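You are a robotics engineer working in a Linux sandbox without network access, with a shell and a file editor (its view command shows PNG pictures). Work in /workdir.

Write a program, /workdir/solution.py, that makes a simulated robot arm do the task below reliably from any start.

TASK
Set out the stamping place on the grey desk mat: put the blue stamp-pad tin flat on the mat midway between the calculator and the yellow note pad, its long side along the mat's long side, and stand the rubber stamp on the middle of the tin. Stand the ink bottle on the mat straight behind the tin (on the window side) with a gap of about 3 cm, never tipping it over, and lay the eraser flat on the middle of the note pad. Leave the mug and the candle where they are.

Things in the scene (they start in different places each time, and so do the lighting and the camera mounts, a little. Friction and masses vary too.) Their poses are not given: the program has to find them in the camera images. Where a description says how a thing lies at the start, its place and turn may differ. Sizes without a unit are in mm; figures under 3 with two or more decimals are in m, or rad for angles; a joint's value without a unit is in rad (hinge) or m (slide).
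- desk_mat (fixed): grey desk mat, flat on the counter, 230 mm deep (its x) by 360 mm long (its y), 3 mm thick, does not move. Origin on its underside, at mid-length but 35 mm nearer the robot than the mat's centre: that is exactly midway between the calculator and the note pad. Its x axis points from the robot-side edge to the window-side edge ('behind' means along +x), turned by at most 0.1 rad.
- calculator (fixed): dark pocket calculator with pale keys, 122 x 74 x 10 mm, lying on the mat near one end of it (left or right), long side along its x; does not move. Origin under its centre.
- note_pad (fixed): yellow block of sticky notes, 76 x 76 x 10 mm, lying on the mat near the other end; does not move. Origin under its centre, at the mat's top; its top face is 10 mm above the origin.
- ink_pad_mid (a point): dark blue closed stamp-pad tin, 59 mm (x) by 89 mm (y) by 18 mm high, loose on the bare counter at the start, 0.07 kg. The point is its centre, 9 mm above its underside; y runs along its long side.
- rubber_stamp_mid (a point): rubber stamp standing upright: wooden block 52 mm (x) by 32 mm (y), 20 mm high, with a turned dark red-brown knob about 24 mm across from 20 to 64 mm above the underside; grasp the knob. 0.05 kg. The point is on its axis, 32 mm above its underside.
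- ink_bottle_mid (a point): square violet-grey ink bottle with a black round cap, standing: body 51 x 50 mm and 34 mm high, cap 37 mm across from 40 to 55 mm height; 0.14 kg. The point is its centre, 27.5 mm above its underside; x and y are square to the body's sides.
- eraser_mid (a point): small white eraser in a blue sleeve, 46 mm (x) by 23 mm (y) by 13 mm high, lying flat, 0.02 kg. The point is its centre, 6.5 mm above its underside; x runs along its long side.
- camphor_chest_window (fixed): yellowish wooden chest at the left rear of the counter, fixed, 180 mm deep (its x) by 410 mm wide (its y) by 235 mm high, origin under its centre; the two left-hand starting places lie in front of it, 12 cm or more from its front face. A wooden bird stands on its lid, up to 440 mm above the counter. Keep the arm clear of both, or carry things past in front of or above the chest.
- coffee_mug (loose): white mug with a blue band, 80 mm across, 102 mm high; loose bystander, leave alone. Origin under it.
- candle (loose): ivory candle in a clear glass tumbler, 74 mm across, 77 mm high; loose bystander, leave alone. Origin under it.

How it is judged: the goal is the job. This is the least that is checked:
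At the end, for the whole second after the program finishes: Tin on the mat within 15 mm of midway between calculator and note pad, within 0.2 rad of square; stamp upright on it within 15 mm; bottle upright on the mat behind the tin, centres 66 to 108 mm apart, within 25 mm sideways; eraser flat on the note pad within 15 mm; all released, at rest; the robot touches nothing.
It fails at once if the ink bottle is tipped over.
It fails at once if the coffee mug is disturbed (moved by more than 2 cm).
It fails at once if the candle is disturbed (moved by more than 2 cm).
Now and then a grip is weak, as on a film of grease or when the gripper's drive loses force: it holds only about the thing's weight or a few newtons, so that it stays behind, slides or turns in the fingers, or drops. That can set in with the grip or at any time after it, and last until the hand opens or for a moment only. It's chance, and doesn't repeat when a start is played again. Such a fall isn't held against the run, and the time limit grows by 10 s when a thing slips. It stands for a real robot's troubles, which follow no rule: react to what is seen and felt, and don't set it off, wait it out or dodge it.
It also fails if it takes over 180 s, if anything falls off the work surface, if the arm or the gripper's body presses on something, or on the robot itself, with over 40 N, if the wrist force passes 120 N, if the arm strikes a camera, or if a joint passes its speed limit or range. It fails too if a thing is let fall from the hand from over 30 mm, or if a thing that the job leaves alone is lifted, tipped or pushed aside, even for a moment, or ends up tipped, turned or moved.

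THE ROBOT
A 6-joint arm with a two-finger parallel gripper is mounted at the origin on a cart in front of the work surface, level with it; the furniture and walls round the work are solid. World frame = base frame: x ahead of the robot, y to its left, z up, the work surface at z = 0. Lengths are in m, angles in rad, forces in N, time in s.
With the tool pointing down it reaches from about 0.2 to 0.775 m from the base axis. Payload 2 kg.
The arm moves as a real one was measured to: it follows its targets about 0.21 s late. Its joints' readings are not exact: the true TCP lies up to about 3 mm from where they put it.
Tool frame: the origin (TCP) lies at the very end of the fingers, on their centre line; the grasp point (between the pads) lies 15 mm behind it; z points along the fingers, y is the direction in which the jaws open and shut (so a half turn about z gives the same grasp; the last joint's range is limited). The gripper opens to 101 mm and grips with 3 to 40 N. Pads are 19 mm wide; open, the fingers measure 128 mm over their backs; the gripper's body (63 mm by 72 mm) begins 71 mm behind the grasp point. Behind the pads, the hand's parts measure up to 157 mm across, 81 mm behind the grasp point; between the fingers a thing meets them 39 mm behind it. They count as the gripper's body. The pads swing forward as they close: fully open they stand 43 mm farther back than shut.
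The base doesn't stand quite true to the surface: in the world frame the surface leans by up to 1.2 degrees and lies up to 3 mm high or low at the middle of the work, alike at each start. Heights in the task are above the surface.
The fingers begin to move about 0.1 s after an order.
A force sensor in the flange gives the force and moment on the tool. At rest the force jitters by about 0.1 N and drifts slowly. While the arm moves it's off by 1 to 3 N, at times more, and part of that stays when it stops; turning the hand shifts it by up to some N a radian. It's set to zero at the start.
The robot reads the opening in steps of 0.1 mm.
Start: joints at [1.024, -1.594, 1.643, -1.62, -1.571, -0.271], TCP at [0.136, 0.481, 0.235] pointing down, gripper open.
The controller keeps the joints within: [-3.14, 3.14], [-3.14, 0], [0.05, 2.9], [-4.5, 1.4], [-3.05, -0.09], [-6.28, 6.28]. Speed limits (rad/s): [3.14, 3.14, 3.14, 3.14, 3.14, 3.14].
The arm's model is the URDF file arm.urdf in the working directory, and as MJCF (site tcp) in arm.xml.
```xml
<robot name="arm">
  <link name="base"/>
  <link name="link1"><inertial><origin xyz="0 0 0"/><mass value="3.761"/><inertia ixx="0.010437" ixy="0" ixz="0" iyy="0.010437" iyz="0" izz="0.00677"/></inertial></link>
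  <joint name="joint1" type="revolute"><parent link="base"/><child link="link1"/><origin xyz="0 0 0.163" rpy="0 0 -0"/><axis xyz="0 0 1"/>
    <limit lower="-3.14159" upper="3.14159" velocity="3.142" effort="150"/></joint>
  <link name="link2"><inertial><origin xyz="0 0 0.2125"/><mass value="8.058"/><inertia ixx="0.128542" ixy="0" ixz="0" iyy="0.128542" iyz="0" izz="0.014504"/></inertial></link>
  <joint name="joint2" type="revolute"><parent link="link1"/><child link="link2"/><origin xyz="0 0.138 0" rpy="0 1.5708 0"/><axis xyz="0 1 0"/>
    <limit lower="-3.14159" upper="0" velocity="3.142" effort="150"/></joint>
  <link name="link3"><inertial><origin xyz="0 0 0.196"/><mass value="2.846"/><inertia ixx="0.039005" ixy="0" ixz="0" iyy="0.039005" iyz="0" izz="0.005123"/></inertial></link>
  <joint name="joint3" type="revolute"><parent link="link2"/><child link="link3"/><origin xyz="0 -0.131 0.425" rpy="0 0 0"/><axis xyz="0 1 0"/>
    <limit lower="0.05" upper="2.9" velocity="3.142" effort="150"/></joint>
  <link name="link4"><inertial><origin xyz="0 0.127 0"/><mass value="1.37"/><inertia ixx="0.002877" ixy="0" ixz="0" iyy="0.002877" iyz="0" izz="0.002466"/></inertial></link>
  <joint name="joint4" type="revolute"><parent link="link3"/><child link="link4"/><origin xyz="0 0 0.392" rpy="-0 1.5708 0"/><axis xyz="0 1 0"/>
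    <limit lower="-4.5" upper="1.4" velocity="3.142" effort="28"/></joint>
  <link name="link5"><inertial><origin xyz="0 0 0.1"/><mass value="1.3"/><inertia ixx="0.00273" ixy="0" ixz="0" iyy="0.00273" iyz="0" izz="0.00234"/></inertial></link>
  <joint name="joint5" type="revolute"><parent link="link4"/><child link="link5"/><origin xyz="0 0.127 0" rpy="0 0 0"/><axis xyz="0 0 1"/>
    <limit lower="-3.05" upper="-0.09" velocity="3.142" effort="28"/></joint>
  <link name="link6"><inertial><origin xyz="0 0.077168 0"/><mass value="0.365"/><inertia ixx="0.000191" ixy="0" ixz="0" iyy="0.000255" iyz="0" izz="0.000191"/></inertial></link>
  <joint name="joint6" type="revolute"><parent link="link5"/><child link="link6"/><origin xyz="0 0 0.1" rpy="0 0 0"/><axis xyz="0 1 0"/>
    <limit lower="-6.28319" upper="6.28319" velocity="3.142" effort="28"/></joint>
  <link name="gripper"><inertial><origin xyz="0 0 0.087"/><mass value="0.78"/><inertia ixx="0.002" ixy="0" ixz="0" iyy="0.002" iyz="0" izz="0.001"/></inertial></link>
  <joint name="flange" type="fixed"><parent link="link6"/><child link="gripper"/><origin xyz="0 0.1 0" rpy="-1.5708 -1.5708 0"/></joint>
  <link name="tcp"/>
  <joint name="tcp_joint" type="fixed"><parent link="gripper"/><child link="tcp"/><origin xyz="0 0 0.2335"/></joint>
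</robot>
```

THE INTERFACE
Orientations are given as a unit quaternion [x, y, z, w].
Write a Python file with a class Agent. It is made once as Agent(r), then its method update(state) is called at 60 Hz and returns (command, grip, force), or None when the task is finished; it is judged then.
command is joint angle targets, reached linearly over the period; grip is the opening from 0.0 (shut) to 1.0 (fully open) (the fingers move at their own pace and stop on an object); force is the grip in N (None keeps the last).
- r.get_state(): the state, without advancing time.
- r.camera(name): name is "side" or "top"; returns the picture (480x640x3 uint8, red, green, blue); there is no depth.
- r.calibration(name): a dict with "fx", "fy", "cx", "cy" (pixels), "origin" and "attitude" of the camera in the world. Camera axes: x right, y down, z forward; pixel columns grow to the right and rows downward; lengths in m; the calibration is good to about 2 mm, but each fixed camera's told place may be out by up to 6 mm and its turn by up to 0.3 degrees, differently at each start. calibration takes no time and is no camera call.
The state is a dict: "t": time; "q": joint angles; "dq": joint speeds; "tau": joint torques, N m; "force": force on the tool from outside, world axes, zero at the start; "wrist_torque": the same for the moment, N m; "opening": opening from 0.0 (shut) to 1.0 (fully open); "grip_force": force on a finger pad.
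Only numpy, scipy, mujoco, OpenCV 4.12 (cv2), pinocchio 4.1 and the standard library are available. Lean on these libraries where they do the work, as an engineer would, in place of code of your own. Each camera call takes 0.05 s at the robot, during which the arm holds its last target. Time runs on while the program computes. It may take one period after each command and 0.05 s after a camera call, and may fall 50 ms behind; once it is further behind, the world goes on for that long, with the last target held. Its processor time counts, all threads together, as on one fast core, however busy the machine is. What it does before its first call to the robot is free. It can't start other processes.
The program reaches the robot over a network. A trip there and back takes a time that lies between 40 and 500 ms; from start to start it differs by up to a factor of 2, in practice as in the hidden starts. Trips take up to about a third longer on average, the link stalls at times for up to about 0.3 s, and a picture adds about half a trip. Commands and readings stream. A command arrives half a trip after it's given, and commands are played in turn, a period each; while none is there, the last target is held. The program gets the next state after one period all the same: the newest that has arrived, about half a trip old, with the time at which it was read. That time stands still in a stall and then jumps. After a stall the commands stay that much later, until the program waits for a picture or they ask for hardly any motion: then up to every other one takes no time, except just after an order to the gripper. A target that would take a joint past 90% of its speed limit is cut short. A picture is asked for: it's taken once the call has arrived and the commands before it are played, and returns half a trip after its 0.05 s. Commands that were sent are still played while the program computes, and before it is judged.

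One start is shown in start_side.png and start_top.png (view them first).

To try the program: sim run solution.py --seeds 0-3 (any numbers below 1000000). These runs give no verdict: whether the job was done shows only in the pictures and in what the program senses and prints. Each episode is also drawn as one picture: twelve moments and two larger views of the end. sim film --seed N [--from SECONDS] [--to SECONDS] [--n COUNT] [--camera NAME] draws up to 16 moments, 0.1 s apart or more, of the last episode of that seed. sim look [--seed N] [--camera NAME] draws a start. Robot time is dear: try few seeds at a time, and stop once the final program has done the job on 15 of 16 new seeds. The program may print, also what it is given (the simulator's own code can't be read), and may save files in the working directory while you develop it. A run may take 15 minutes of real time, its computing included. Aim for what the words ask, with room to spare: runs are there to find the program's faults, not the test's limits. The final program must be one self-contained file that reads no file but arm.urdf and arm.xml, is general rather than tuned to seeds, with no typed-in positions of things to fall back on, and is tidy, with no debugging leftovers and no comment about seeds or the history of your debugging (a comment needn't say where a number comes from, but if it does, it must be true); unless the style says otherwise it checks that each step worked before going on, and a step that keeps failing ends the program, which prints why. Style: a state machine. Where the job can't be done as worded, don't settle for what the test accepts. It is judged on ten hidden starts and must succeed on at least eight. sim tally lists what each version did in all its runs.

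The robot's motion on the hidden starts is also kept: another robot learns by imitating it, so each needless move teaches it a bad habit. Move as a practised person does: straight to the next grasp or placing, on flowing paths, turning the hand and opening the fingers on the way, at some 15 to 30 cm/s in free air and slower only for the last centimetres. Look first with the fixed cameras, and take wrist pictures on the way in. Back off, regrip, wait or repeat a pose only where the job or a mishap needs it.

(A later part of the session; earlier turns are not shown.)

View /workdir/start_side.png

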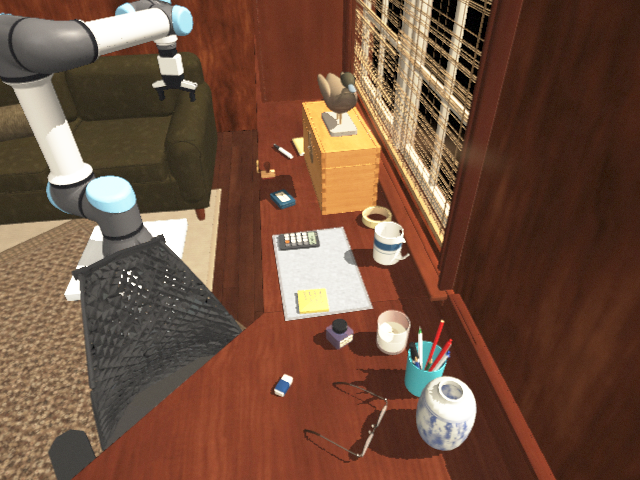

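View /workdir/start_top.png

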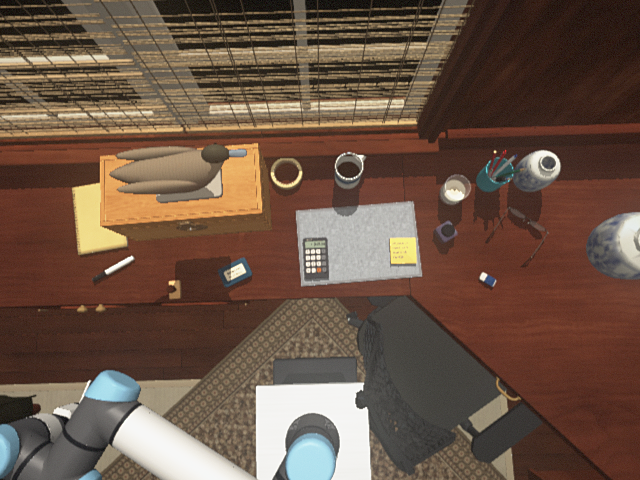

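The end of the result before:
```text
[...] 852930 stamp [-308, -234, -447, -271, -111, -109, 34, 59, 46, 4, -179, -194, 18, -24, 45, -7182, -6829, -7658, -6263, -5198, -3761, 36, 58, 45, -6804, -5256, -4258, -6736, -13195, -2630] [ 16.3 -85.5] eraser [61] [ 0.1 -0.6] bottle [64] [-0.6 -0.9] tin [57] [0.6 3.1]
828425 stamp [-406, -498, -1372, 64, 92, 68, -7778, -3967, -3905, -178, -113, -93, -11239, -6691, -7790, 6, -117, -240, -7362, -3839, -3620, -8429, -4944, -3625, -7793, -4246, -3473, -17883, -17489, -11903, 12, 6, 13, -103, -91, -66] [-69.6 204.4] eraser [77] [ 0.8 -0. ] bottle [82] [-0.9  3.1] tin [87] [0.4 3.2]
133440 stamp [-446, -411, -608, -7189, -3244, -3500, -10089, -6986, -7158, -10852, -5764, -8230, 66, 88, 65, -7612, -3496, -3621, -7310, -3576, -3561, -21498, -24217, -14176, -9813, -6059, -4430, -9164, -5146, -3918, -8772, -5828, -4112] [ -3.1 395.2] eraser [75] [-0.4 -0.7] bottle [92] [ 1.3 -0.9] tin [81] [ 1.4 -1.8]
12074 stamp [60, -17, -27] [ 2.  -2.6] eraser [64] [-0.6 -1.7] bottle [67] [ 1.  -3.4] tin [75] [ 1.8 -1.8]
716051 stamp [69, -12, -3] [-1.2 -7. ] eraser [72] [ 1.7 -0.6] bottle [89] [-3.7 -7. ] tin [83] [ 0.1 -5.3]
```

```bash
cd /workdir; PYTHONPATH=dev python - <<'E'
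from edlib import *
e=Ed()
e.rep('''            if abs(jaws) > np.pi:       # keeps the last joint within its range
                jaws -= np.copysign(np.pi, jaws)
''','''            wound = max(last_joint(pose, jaws), last_joint(goal, jaws + turn), key=abs)
            if abs(wound) > LAST_JOINT_RANGE:
                jaws += np.copysign(np.pi, wound)
''')
e.rep('''FULL_OPENING = 0.101

''','''FULL_OPENING = 0.101
LAST_JOINT_RANGE = 5.7


def last_joint(position, jaws):
    """Roughly the last joint's angle when the hand is over a position on the counter."""
    return np.arctan2(position[1], position[0]) - jaws - 1.83

''')
e.rep('''        if self.unchecked:
            self.look_for(list(self.unchecked))
''','''        checked = list(self.unchecked)
        if checked:
            self.look_for(checked)
''')
e.rep('''        if name == "stamp" and not self.scene.in_place("tin"):
            self.report("the tin is not ready for the stamp")
            return State.RECOVER
''','')
e.rep('''        if not firm:
''','''        if "tin" in checked and not self.scene.in_place("tin"):
            self.report("the tin was seen off its mark and has to be put right first")
            return State.RECOVER
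        if not firm:
''')
e.save()
E
sed -i 's/grip_force=30)/grip_force=0 if c[1]>0 else 30)/' dev/dry.py; python dev/dry.py > dev/dry.txt; grep -c . dev/dry.txt; grep -E "Stop|At |p[67]|p10|/[123]|r[0-9]/|q6 [56]" dev/dry.txt | head; python -m pyflakes solution.py 2>&1 | head; md5sum solution.py; sim run solution.py --seeds 1000-1007
```

```text
69
6 27.9s v1.2 q6 2.0 cpu18 tin p13 r15/0 bot p13 r15/0 era p13 r15/2 sta p13 r15/0 
101 23.4s v1.4 q6 4.0 cpu17 tin p13 r15/0 bot p13 r15/0 era p13 r15/1 sta p13 r15/0 
123 26.4s v1.3 q6 3.2 cpu17 tin p10 r10/0 bot p13 r15/0 era p13 r15/0 sta p13 r15/0 
9fa007ea46d14869d15193f8f4fe20e5  solution.py
seed 1000: ran (36.68 s, 0.72 s of it while the program computed)
  peaks (forces smoothed over 0.04 s; joint_speed as a share of its limit): {'wrist_N': 12.84, 'joint_speed': 0.43}
  printed:
    At 17.9 s the grip on the eraser gave way.
    Done. Seen off their marks by: tin 3.0 mm, bottle 1.9 mm, eraser 1.5 mm, stamp 2.9 mm.
seed 1001: ran (30.87 s, 0.68 s of it while the program computed)
  peaks (forces smoothed over 0.04 s; joint_speed as a share of its limit): {'wrist_N': 12.26, 'joint_speed': 0.33}
  printed:
    Done. Seen off their marks by: tin 0.9 mm, bottle 0.8 mm, eraser 2.3 mm, stamp 2.7 mm.
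seed 1002: ran (44.48 s, 0.68 s of it while the program computed)
  peaks (forces smoothed over 0.04 s; joint_speed as a share of its limit): {'wrist_N': 25.9, 'joint_speed': 0.26}
  printed:
    At 10.8 s the grip on the bottle gave way.
    At 28.7 s the grip on the stamp gave way.
    Done. Seen off their marks by: tin 5.9 mm, bottle 1.6 mm, eraser 2.9 mm, stamp 2.5 mm.
seed 1003: ran (31.66 s, 0.53 s of it while the program computed)
  peaks (forces smoothed over 0.04 s; joint_speed as a share of its limit): {'wrist_N': 13.71, 'joint_speed': 0.36}
  printed:
    Done. Seen off their marks by: tin 0.4 mm, bottle 2.5 mm, eraser 1.7 mm, stamp 0.6 mm.
seed 1004: ran (28.13 s, 0.42 s of it while the program computed)
  peaks (forces smoothed over 0.04 s; joint_speed as a share of its limit): {'wrist_N': 12.92, 'joint_speed': 0.5}
  printed:
    Done. Seen off their marks by: tin 1.6 mm, bottle 1.7 mm, eraser 2.4 mm, stamp 3.6 mm.
seed 1005: ran (40.9 s, 0.57 s of it while the program computed)
  peaks (forces smoothed over 0.04 s; joint_speed as a share of its limit): {'wrist_N': 11.23, 'joint_speed': 0.31}
  printed:
    At 28.0 s the grip on the stamp gave way.
    Done. Seen off their marks by: tin 0.9 mm, bottle 2.8 mm, eraser 0.8 mm, stamp 1.8 mm.
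seed 1006: ran (31.33 s, 0.5 s of it while the program computed)
  peaks (forces smoothed over 0.04 s; joint_speed as a share of its limit): {'wrist_N': 11.51, 'joint_speed': 0.29}
  printed:
    Done. Seen off their marks by: tin 3.4 mm, bottle 2.0 mm, eraser 1.8 mm, stamp 2.5 mm.
seed 1007: ran (31.5 s, 1.06 s of it while the program computed)
  peaks (forces smoothed over 0.04 s; joint_speed as a share of its limit): {'wrist_N': 12.74, 'joint_speed': 0.28}
  printed:
    Done. Seen off their marks by: tin 2.7 mm, bottle 2.5 mm, eraser 1.7 mm, stamp 0.5 mm.
seed 1000 drawn, picture: /workdir/pics/film_47_1000.png
seed 1001 drawn, picture: /workdir/pics/film_47_1001.png
seed 1002 drawn, picture: /workdir/pics/film_47_1002.png
seed 1003 drawn, picture: /workdir/pics/film_47_1003.png
seed 1004 drawn, picture: /workdir/pics/film_47_1004.png
seed 1005 drawn, picture: /workdir/pics/film_47_1005.png
seed 1006 drawn, picture: /workdir/pics/film_47_1006.png
seed 1007 drawn, picture: /workdir/pics/film_47_1007.png
8 run
```

```bash
cd /workdir; md5sum solution.py; ls pics/film_*_1008.png 2>/dev/null || sim run solution.py --seeds 1008-1015; sim tally; python - <<'E'
import cv2,glob,numpy as np
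T=[]
for s in range(1000,1016):
    im=cv2.imread(sorted(glob.glob(f'pics/film_*_{s}.png'))[-1])
    t=np.hstack([im[825:965,250:460],im[860:1000,835:1005]]); t=cv2.resize(cv2.convertScaleAbs(t,alpha=1.5),None,fx=1.7,fy=1.7,interpolation=cv2.INTER_CUBIC); cv2.putText(t,str(s),(0,16),0,.6,(0,255,0)); T.append(t)
T+=[T[0]*0]*2
cv2.imwrite('pics/a.png',np.vstack([np.hstack(T[i:i+3]) for i in range(0,18,3)]))
E
```

View /workdir/pics/a.png

```text
9fa007ea46d14869d15193f8f4fe20e5  solution.py
seed 1008: ran (28.46 s, 0.47 s of it while the program computed)
  peaks (forces smoothed over 0.04 s; joint_speed as a share of its limit): {'wrist_N': 11.51, 'joint_speed': 0.45}
  printed:
    Done. Seen off their marks by: tin 1.8 mm, bottle 1.1 mm, eraser 1.5 mm, stamp 3.1 mm.
seed 1009: ran (31.86 s, 0.53 s of it while the program computed)
  peaks (forces smoothed over 0.04 s; joint_speed as a share of its limit): {'wrist_N': 12.47, 'joint_speed': 0.37}
  printed:
    Done. Seen off their marks by: tin 4.1 mm, bottle 1.6 mm, eraser 1.4 mm, stamp 1.9 mm.
seed 1010: ran (31.44 s, 0.76 s of it while the program computed)
  peaks (forces smoothed over 0.04 s; joint_speed as a share of its limit): {'wrist_N': 11.38, 'joint_speed': 0.37}
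  printed:
    Done. Seen off their marks by: tin 0.7 mm, bottle 1.8 mm, eraser 1.5 mm, stamp 1.9 mm.
seed 1011: ran (2.03 s, 0.22 s of it while the program computed)
  peaks (forces smoothed over 0.04 s; joint_speed as a share of its limit): {'wrist_N': 0.02, 'joint_speed': 0.0}
  printed:
    Stopped in SURVEY: the mug is not to be seen.
seed 1012: ran (32.12 s, 0.42 s of it while the program computed)
  peaks (forces smoothed over 0.04 s; joint_speed as a share of its limit): {'wrist_N': 11.19, 'joint_speed': 0.29}
  printed:
    Done. Seen off their marks by: tin 1.4 mm, bottle 2.9 mm, eraser 3.0 mm, stamp 4.3 mm.
seed 1013: ran (29.4 s, 0.72 s of it while the program computed)
  peaks (forces smoothed over 0.04 s; joint_speed as a share of its limit): {'wrist_N': 13.5, 'joint_speed': 0.32}
  printed:
    Done. Seen off their marks by: tin 0.7 mm, bottle 1.0 mm, eraser 1.2 mm, stamp 0.6 mm.
seed 1014: ran (32.02 s, 0.56 s of it while the program computed)
  peaks (forces smoothed over 0.04 s; joint_speed as a share of its limit): {'wrist_N': 9.91, 'joint_speed': 0.39}
  printed:
    Done. Seen off their marks by: tin 1.8 mm, bottle 1.9 mm, eraser 0.8 mm, stamp 2.1 mm.
seed 1015: ran (32.5 s, 0.42 s of it while the program computed)
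  peaks (forces smoothed over 0.04 s; joint_speed as a share of its limit): {'wrist_N': 13.05, 'joint_speed': 0.31}
  printed:
    Done. Seen off their marks by: tin 0.7 mm, bottle 1.5 mm, eraser 2.2 mm, stamp 0.8 mm.
seed 1008 drawn, picture: /workdir/pics/film_55_1008.png
seed 1009 drawn, picture: /workdir/pics/film_55_1009.png
seed 1010 drawn, picture: /workdir/pics/film_55_1010.png
seed 1012 drawn, picture: /workdir/pics/film_55_1012.png
seed 1013 drawn, picture: /workdir/pics/film_55_1013.png
seed 1014 drawn, picture: /workdir/pics/film_55_1014.png
seed 1015 drawn, picture: /workdir/pics/film_55_1015.png
8 run
versions 1-3: 14 runs
version 4, dev/logged.py: 3 runs, on seeds 0-2; peak wrist force 11 N, highest fall 0 mm, largest shift of a thing to be left alone 0 mm
version 5, dev/logged.py: 6 runs, on seeds 2-7; peak wrist force 12 N, highest fall 0 mm, largest shift of a thing to be left alone 0 mm
version 6, dev/droptest.py: 3 runs, on seeds 10-12; peak wrist force 91 N, highest fall 58 mm, largest shift of a thing to be left alone 0 mm
version 7, dev/pivot.py: 1 runs, on seeds 2; peak wrist force 1 N, highest fall 0 mm, largest shift of a thing to be left alone 0 mm
version 8, dev/pivot.py: 1 runs, on seeds 2; peak wrist force 4 N, highest fall 0 mm, largest shift of a thing to be left alone 0 mm
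version 9, dev/droptest.py: 2 runs, on seeds 10-11; peak wrist force 62 N, highest fall 28 mm, largest shift of a thing to be left alone 0 mm
version 10, dev/weaktest.py: 2 runs, on seeds 2-3; peak wrist force 20 N, highest fall 0 mm, largest shift of a thing to be left alone 0 mm
version 11, dev/weaktest.py: 2 runs, on seeds 2-3; peak wrist force 46 N, highest fall 27 mm, largest shift of a thing to be left alone 0 mm
version 12, dev/endtest.py: 1 runs, on seeds 2; peak wrist force 33 N, highest fall 26 mm, largest shift of a thing to be left alone 0 mm
version 13, dev/uptest.py: 2 runs, on seeds 2,130; peak wrist force 4 N, highest fall 19 mm, largest shift of a thing to be left alone 0 mm
version 14, dev/uptest.py: 2 runs, on seeds 2,130; peak wrist force 8 N, highest fall 14 mm, largest shift of a thing to be left alone 0 mm
version 15, solution.py as it stands: 16 runs, on seeds 1000-1015; peak wrist force 26 N, highest fall 0 mm, largest shift of a thing to be left alone 0 mm
Traceback (most recent call last):
  File "<stdin>", line 4, in <module>
IndexError: list index out of range
```

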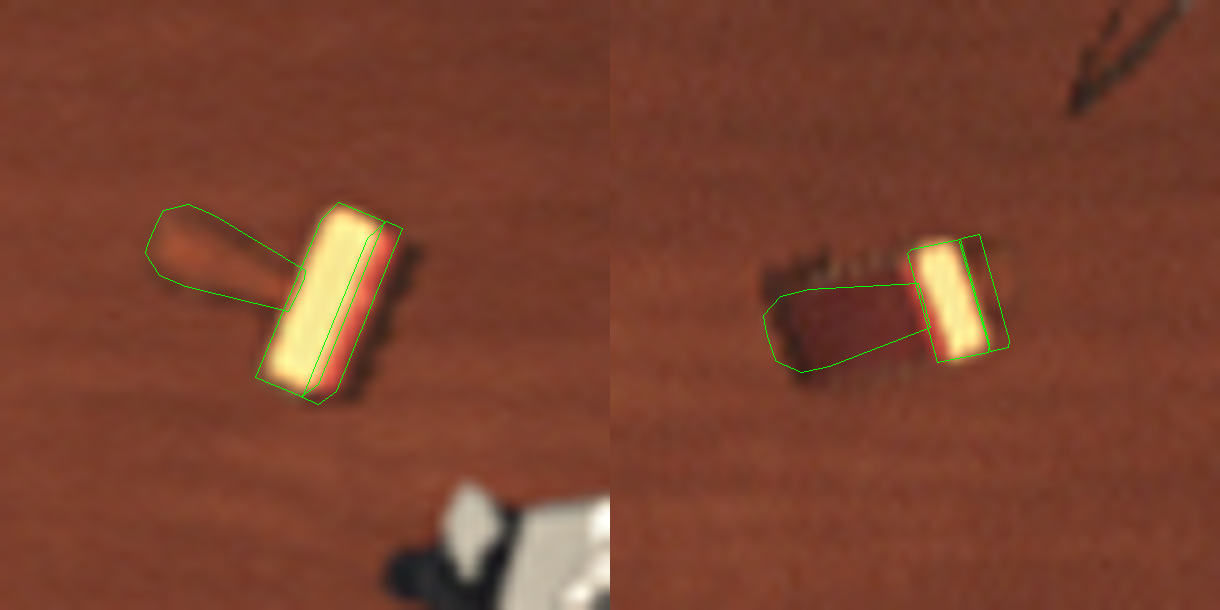

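```bash
cd /workdir; python - <<'E'
import cv2,glob,numpy as np
T=[]
for s in range(1000,1016):
    if s==1011: continue
    im=cv2.imread(sorted(glob.glob(f'pics/film_*_{s}.png'))[-1])
    t=np.hstack([im[825:965,250:460],im[860:1000,835:1005]]); t=cv2.resize(cv2.convertScaleAbs(t,alpha=1.5),None,fx=1.7,fy=1.7,interpolation=cv2.INTER_CUBIC); cv2.putText(t,str(s),(0,16),0,.6,(0,255,0)); T.append(t)
cv2.imwrite('pics/ends.png',np.vstack([np.hstack(T[i:i+3]) for i in range(0,15,3)]))
E
k=$(sim run dev/capture.py --seeds 1011 | awk '/ file /{print $2}'); mv data/cap_$k.pkl data/s1011.pkl
cat > dev/mug.py <<'E'
import sys,pickle; sys.path[:0]=['.']
from solution import *
of=View.fit
def fit(s,m,g,*a,**k):
    r=of(s,m,g,*a,**k); print([n for n in MODELS if MODELS[n] is m][0],np.round(g[0][:2],3),np.round(r[0][:2],3),round(r[1],2)); return r
View.fit=fit
d=pickle.load(open('data/s1011.pkl','rb'))
cv2.imwrite('pics/a.png',cv2.resize(d['top'][130:310,230:500,::-1],None,fx=4,fy=4,interpolation=cv2.INTER_CUBIC))
Scene(*[View(Camera(d[n+'_cal']),d[n]) for n in ('top','side')])
E
python dev/mug.py 2>&1 | head -12
```

View /workdir/pics/ends.png

View /workdir/pics/a.png

```text
mat [ 0.571 -0.126] [ 0.571 -0.124] 0.94
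note pad [ 0.523 -0.252] [ 0.525 -0.251] 0.86
candle [ 0.7   -0.408] [ 0.704 -0.41 ] 0.93
mug [ 0.775 -0.153] [ 0.769 -0.148] 0.42
mug [ 0.436 -0.417] [ 0.443 -0.413] -0.13
mug [0.511 0.534] [0.519 0.538] -0.29
mug [ 0.682 -0.387] [ 0.691 -0.398] -0.23
mug [0.826 0.207] [0.829 0.213] -1.25
mug [0.469 0.303] [0.47  0.304] -2.24
Traceback (most recent call last):
  File "/workdir/dev/mug.py", line 9, in <module>
    Scene(*[View(Camera(d[n+'_cal']),d[n]) for n in ('top','side')])
```

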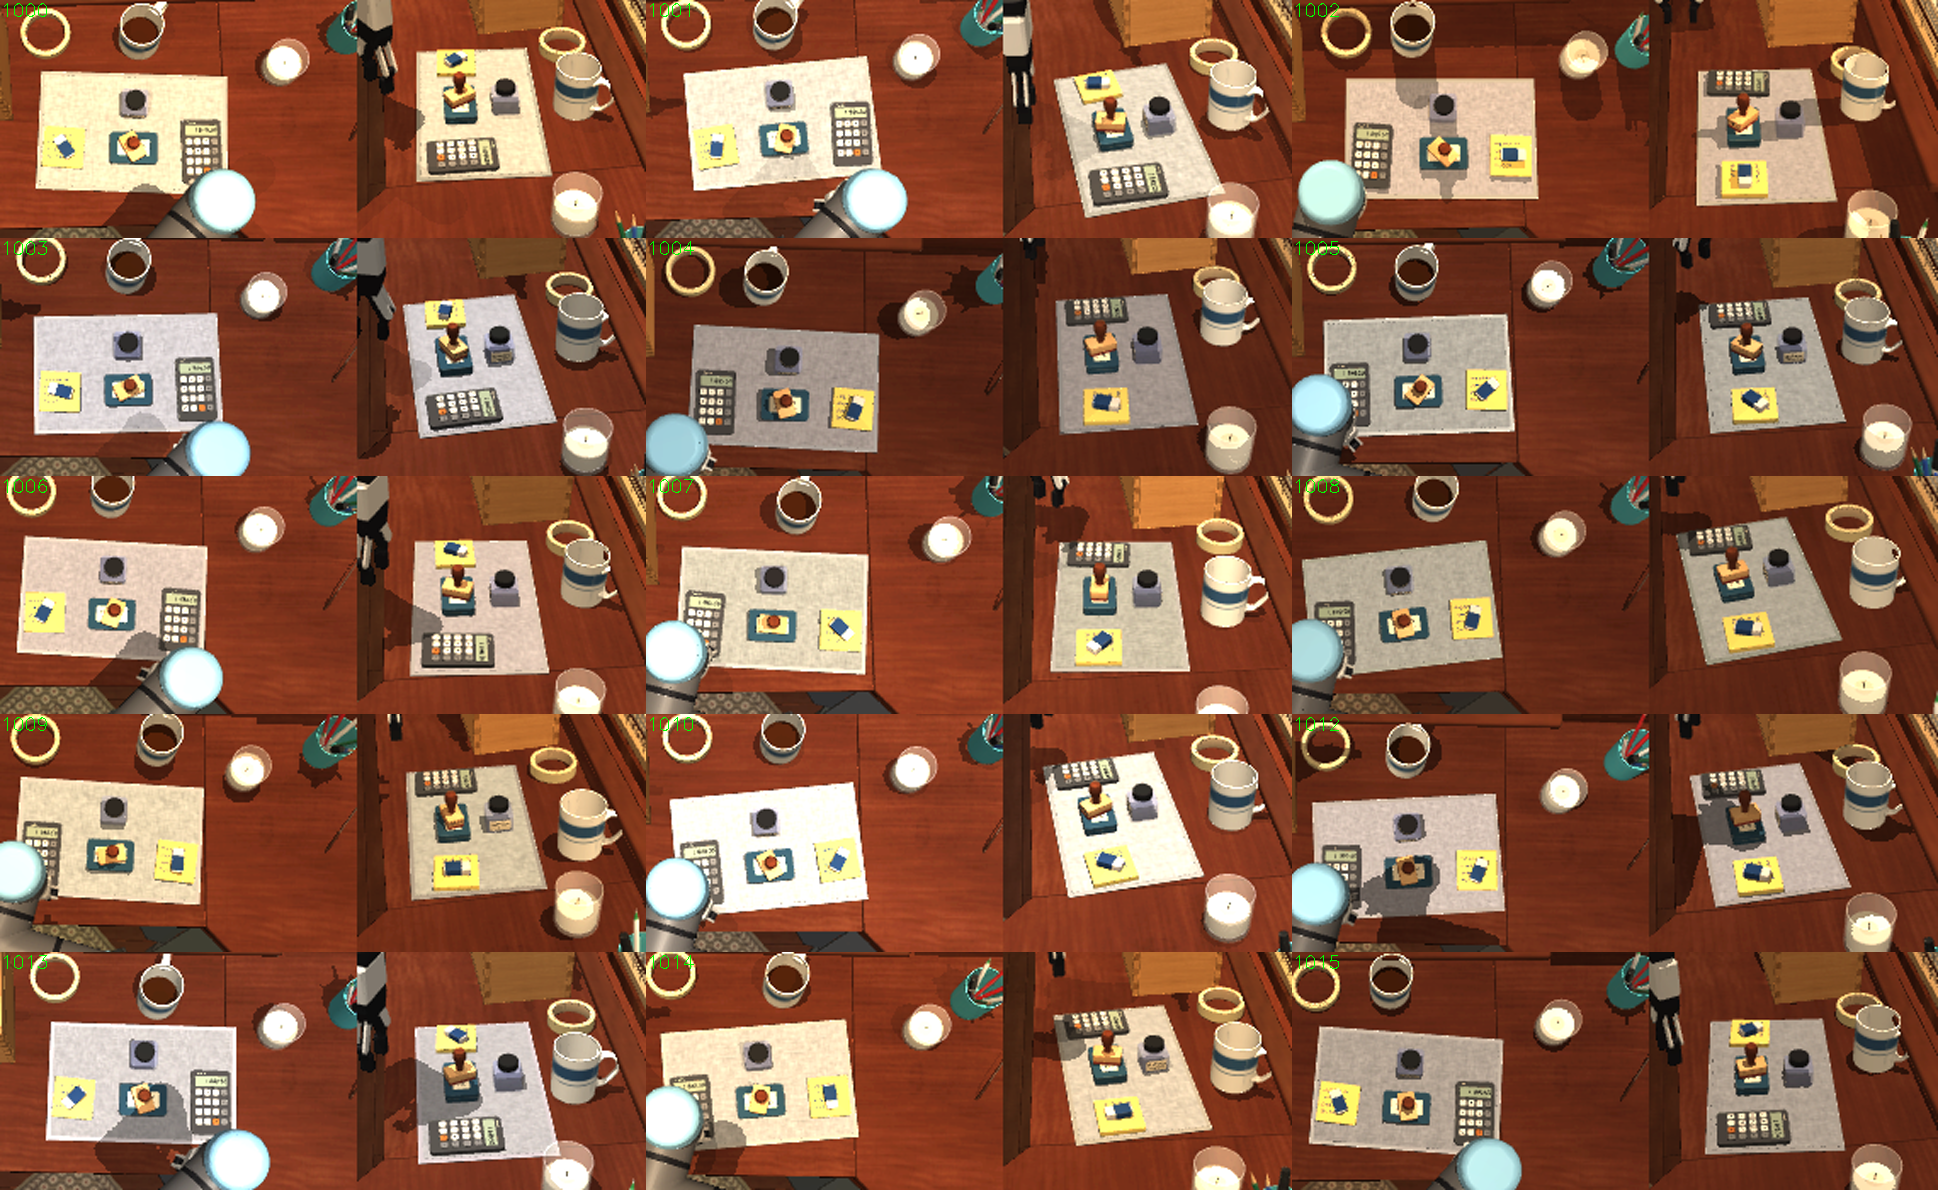

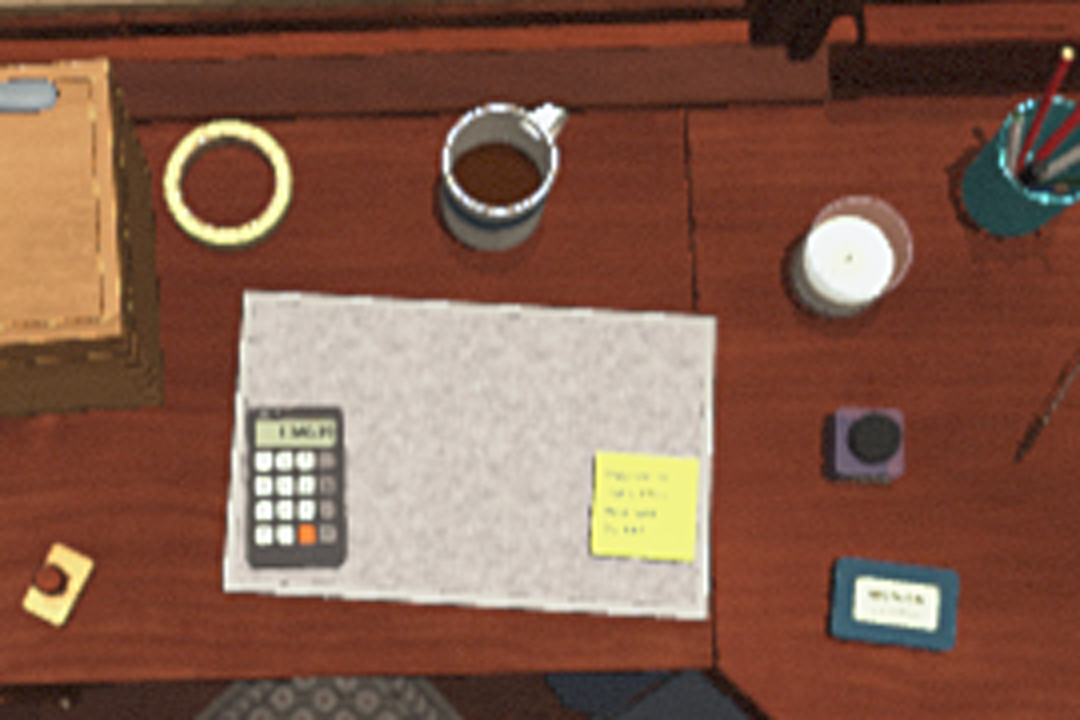

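```bash
cd /workdir; cp solution.py dev/v15.py; PYTHONPATH=dev python - <<'E'
from edlib import *
e=Ed()
e.rep('''[(turned((80, 0), (80, 102)), (200, 200, 195)),
                  (turned((62, 80)), (75, 55, 42))],
                 [Key(greys(0.25, 90), 0.095, 0.070)]),''','''[(turned((80, 0), (80, 102)), (160, 160, 152)),
                  (turned((80, 50), (80, 102)), (70, 95, 115)),
                  (turned((80, 85), (80, 102)), (195, 195, 190)),
                  (turned((60, 82)), (75, 50, 35))],
                 [Key(greys(0.25, 70), 0.095, 0.070)]),''')
e.save()
E
cat > dev/margins.py <<'E'
import os; os.environ['OMP_NUM_THREADS']='1'; os.environ['OPENBLAS_NUM_THREADS']='1'
import sys,pickle,glob,numpy as np; sys.path[:0]=['.','dev']
import solution,v15
P={}
for S in (v15,solution):
    rec=[]; of=S.View.fit
    def fit(s,m,*a,of=of,S=S,**k):
        r=of(s,m,*a,**k)
        if s.camera.origin[1]>-.5: rec.append(([n for n in S.MODELS if S.MODELS[n] is m][0],*r))
        return r
    S.View.fit=fit; good={};bad={};P[S]=[]
    for f in sorted(glob.glob('data/s*.pkl')):
        d=pickle.load(open(f,'rb')); rec.clear()
        try: sc=S.Scene(*[S.View(S.Camera(d[n+'_cal']),d[n]) for n in ('top','side')])
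        except S.JobFailed as e: print(f,e); continue
        if '1011' not in f: P[S].append(sc.seen['mug'][:2])
        for n,p,s in rec: (good if np.array_equal(p[:2],sc.seen[n][:2]) else bad if np.linalg.norm((p-sc.seen[n])[:2])>.02 else {}).setdefault(n,[]).append(s)
    print(S.__name__,{n:(round(float(min(v)),2),round(float(max(bad.get(n,[-9]))),2)) for n,v in good.items()})
D=1e3*(np.array(P[solution])-P[v15]); print(D.mean(0),np.abs(D).max(0))
E
python dev/margins.py
```

```text
data/s1011.pkl the mug is not to be seen
v15 {'mat': (0.88, -9.0), 'note pad': (0.76, -9.0), 'candle': (0.86, -9.0), 'mug': (0.53, 0.52), 'tin': (0.85, -9.0), 'bottle': (0.71, 0.02), 'eraser': (0.78, -9.0), 'stamp': (0.77, -0.59)}
solution {'mat': (0.88, -9.0), 'note pad': (0.76, -9.0), 'candle': (0.86, -9.0), 'mug': (0.59, 0.01), 'tin': (0.85, -9.0), 'bottle': (0.71, 0.02), 'eraser': (0.78, -9.0), 'stamp': (0.77, -0.59)}
[-1.41382826  0.35376954] [2.37837918 0.90531831]
```

```bash
cd /workdir; md5sum solution.py; sim run solution.py --seeds 2000-2007 | grep -vE "drawn|printed:" | sed 's/(forces smoothed.*limit)//'
```

```text
baa6cb52e504d86f778397203b06a513  solution.py
seed 2000: ran (32.11 s, 0.62 s of it while the program computed)
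  peaks : {'wrist_N': 12.51, 'joint_speed': 0.35}
    Done. Seen off their marks by: tin 2.1 mm, bottle 1.6 mm, eraser 1.8 mm, stamp 3.2 mm.
seed 2001: ran (31.47 s, 0.43 s of it while the program computed)
  peaks : {'wrist_N': 13.13, 'joint_speed': 0.28}
    Done. Seen off their marks by: tin 2.0 mm, bottle 2.2 mm, eraser 2.8 mm, stamp 2.6 mm.
seed 2002: ran (30.98 s, 0.44 s of it while the program computed)
  peaks : {'wrist_N': 12.91, 'joint_speed': 0.33}
    Done. Seen off their marks by: tin 1.3 mm, bottle 1.4 mm, eraser 1.2 mm, stamp 1.4 mm.
seed 2003: ran (32.91 s, 0.49 s of it while the program computed)
  peaks : {'wrist_N': 10.62, 'joint_speed': 0.36}
    Done. Seen off their marks by: tin 2.4 mm, bottle 1.2 mm, eraser 2.2 mm, stamp 2.2 mm.
seed 2004: ran (31.03 s, 0.58 s of it while the program computed)
  peaks : {'wrist_N': 13.66, 'joint_speed': 0.34}
    Done. Seen off their marks by: tin 4.0 mm, bottle 0.7 mm, eraser 2.2 mm, stamp 1.9 mm.
seed 2005: ran (32.54 s, 0.54 s of it while the program computed)
  peaks : {'wrist_N': 11.0, 'joint_speed': 0.27}
    Done. Seen off their marks by: tin 0.8 mm, bottle 0.6 mm, eraser 2.3 mm, stamp 0.7 mm.
seed 2006: ran (32.65 s, 1.3 s of it while the program computed)
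  peaks : {'wrist_N': 11.98, 'joint_speed': 0.35}
    Stopped in INSPECT: the bottle is nowhere to be seen right way up.
seed 2007: ran (28.41 s, 0.42 s of it while the program computed)
  peaks : {'wrist_N': 10.86, 'joint_speed': 0.57}
    Done. Seen off their marks by: tin 2.1 mm, bottle 1.2 mm, eraser 1.2 mm, stamp 1.7 mm.
8 run
```

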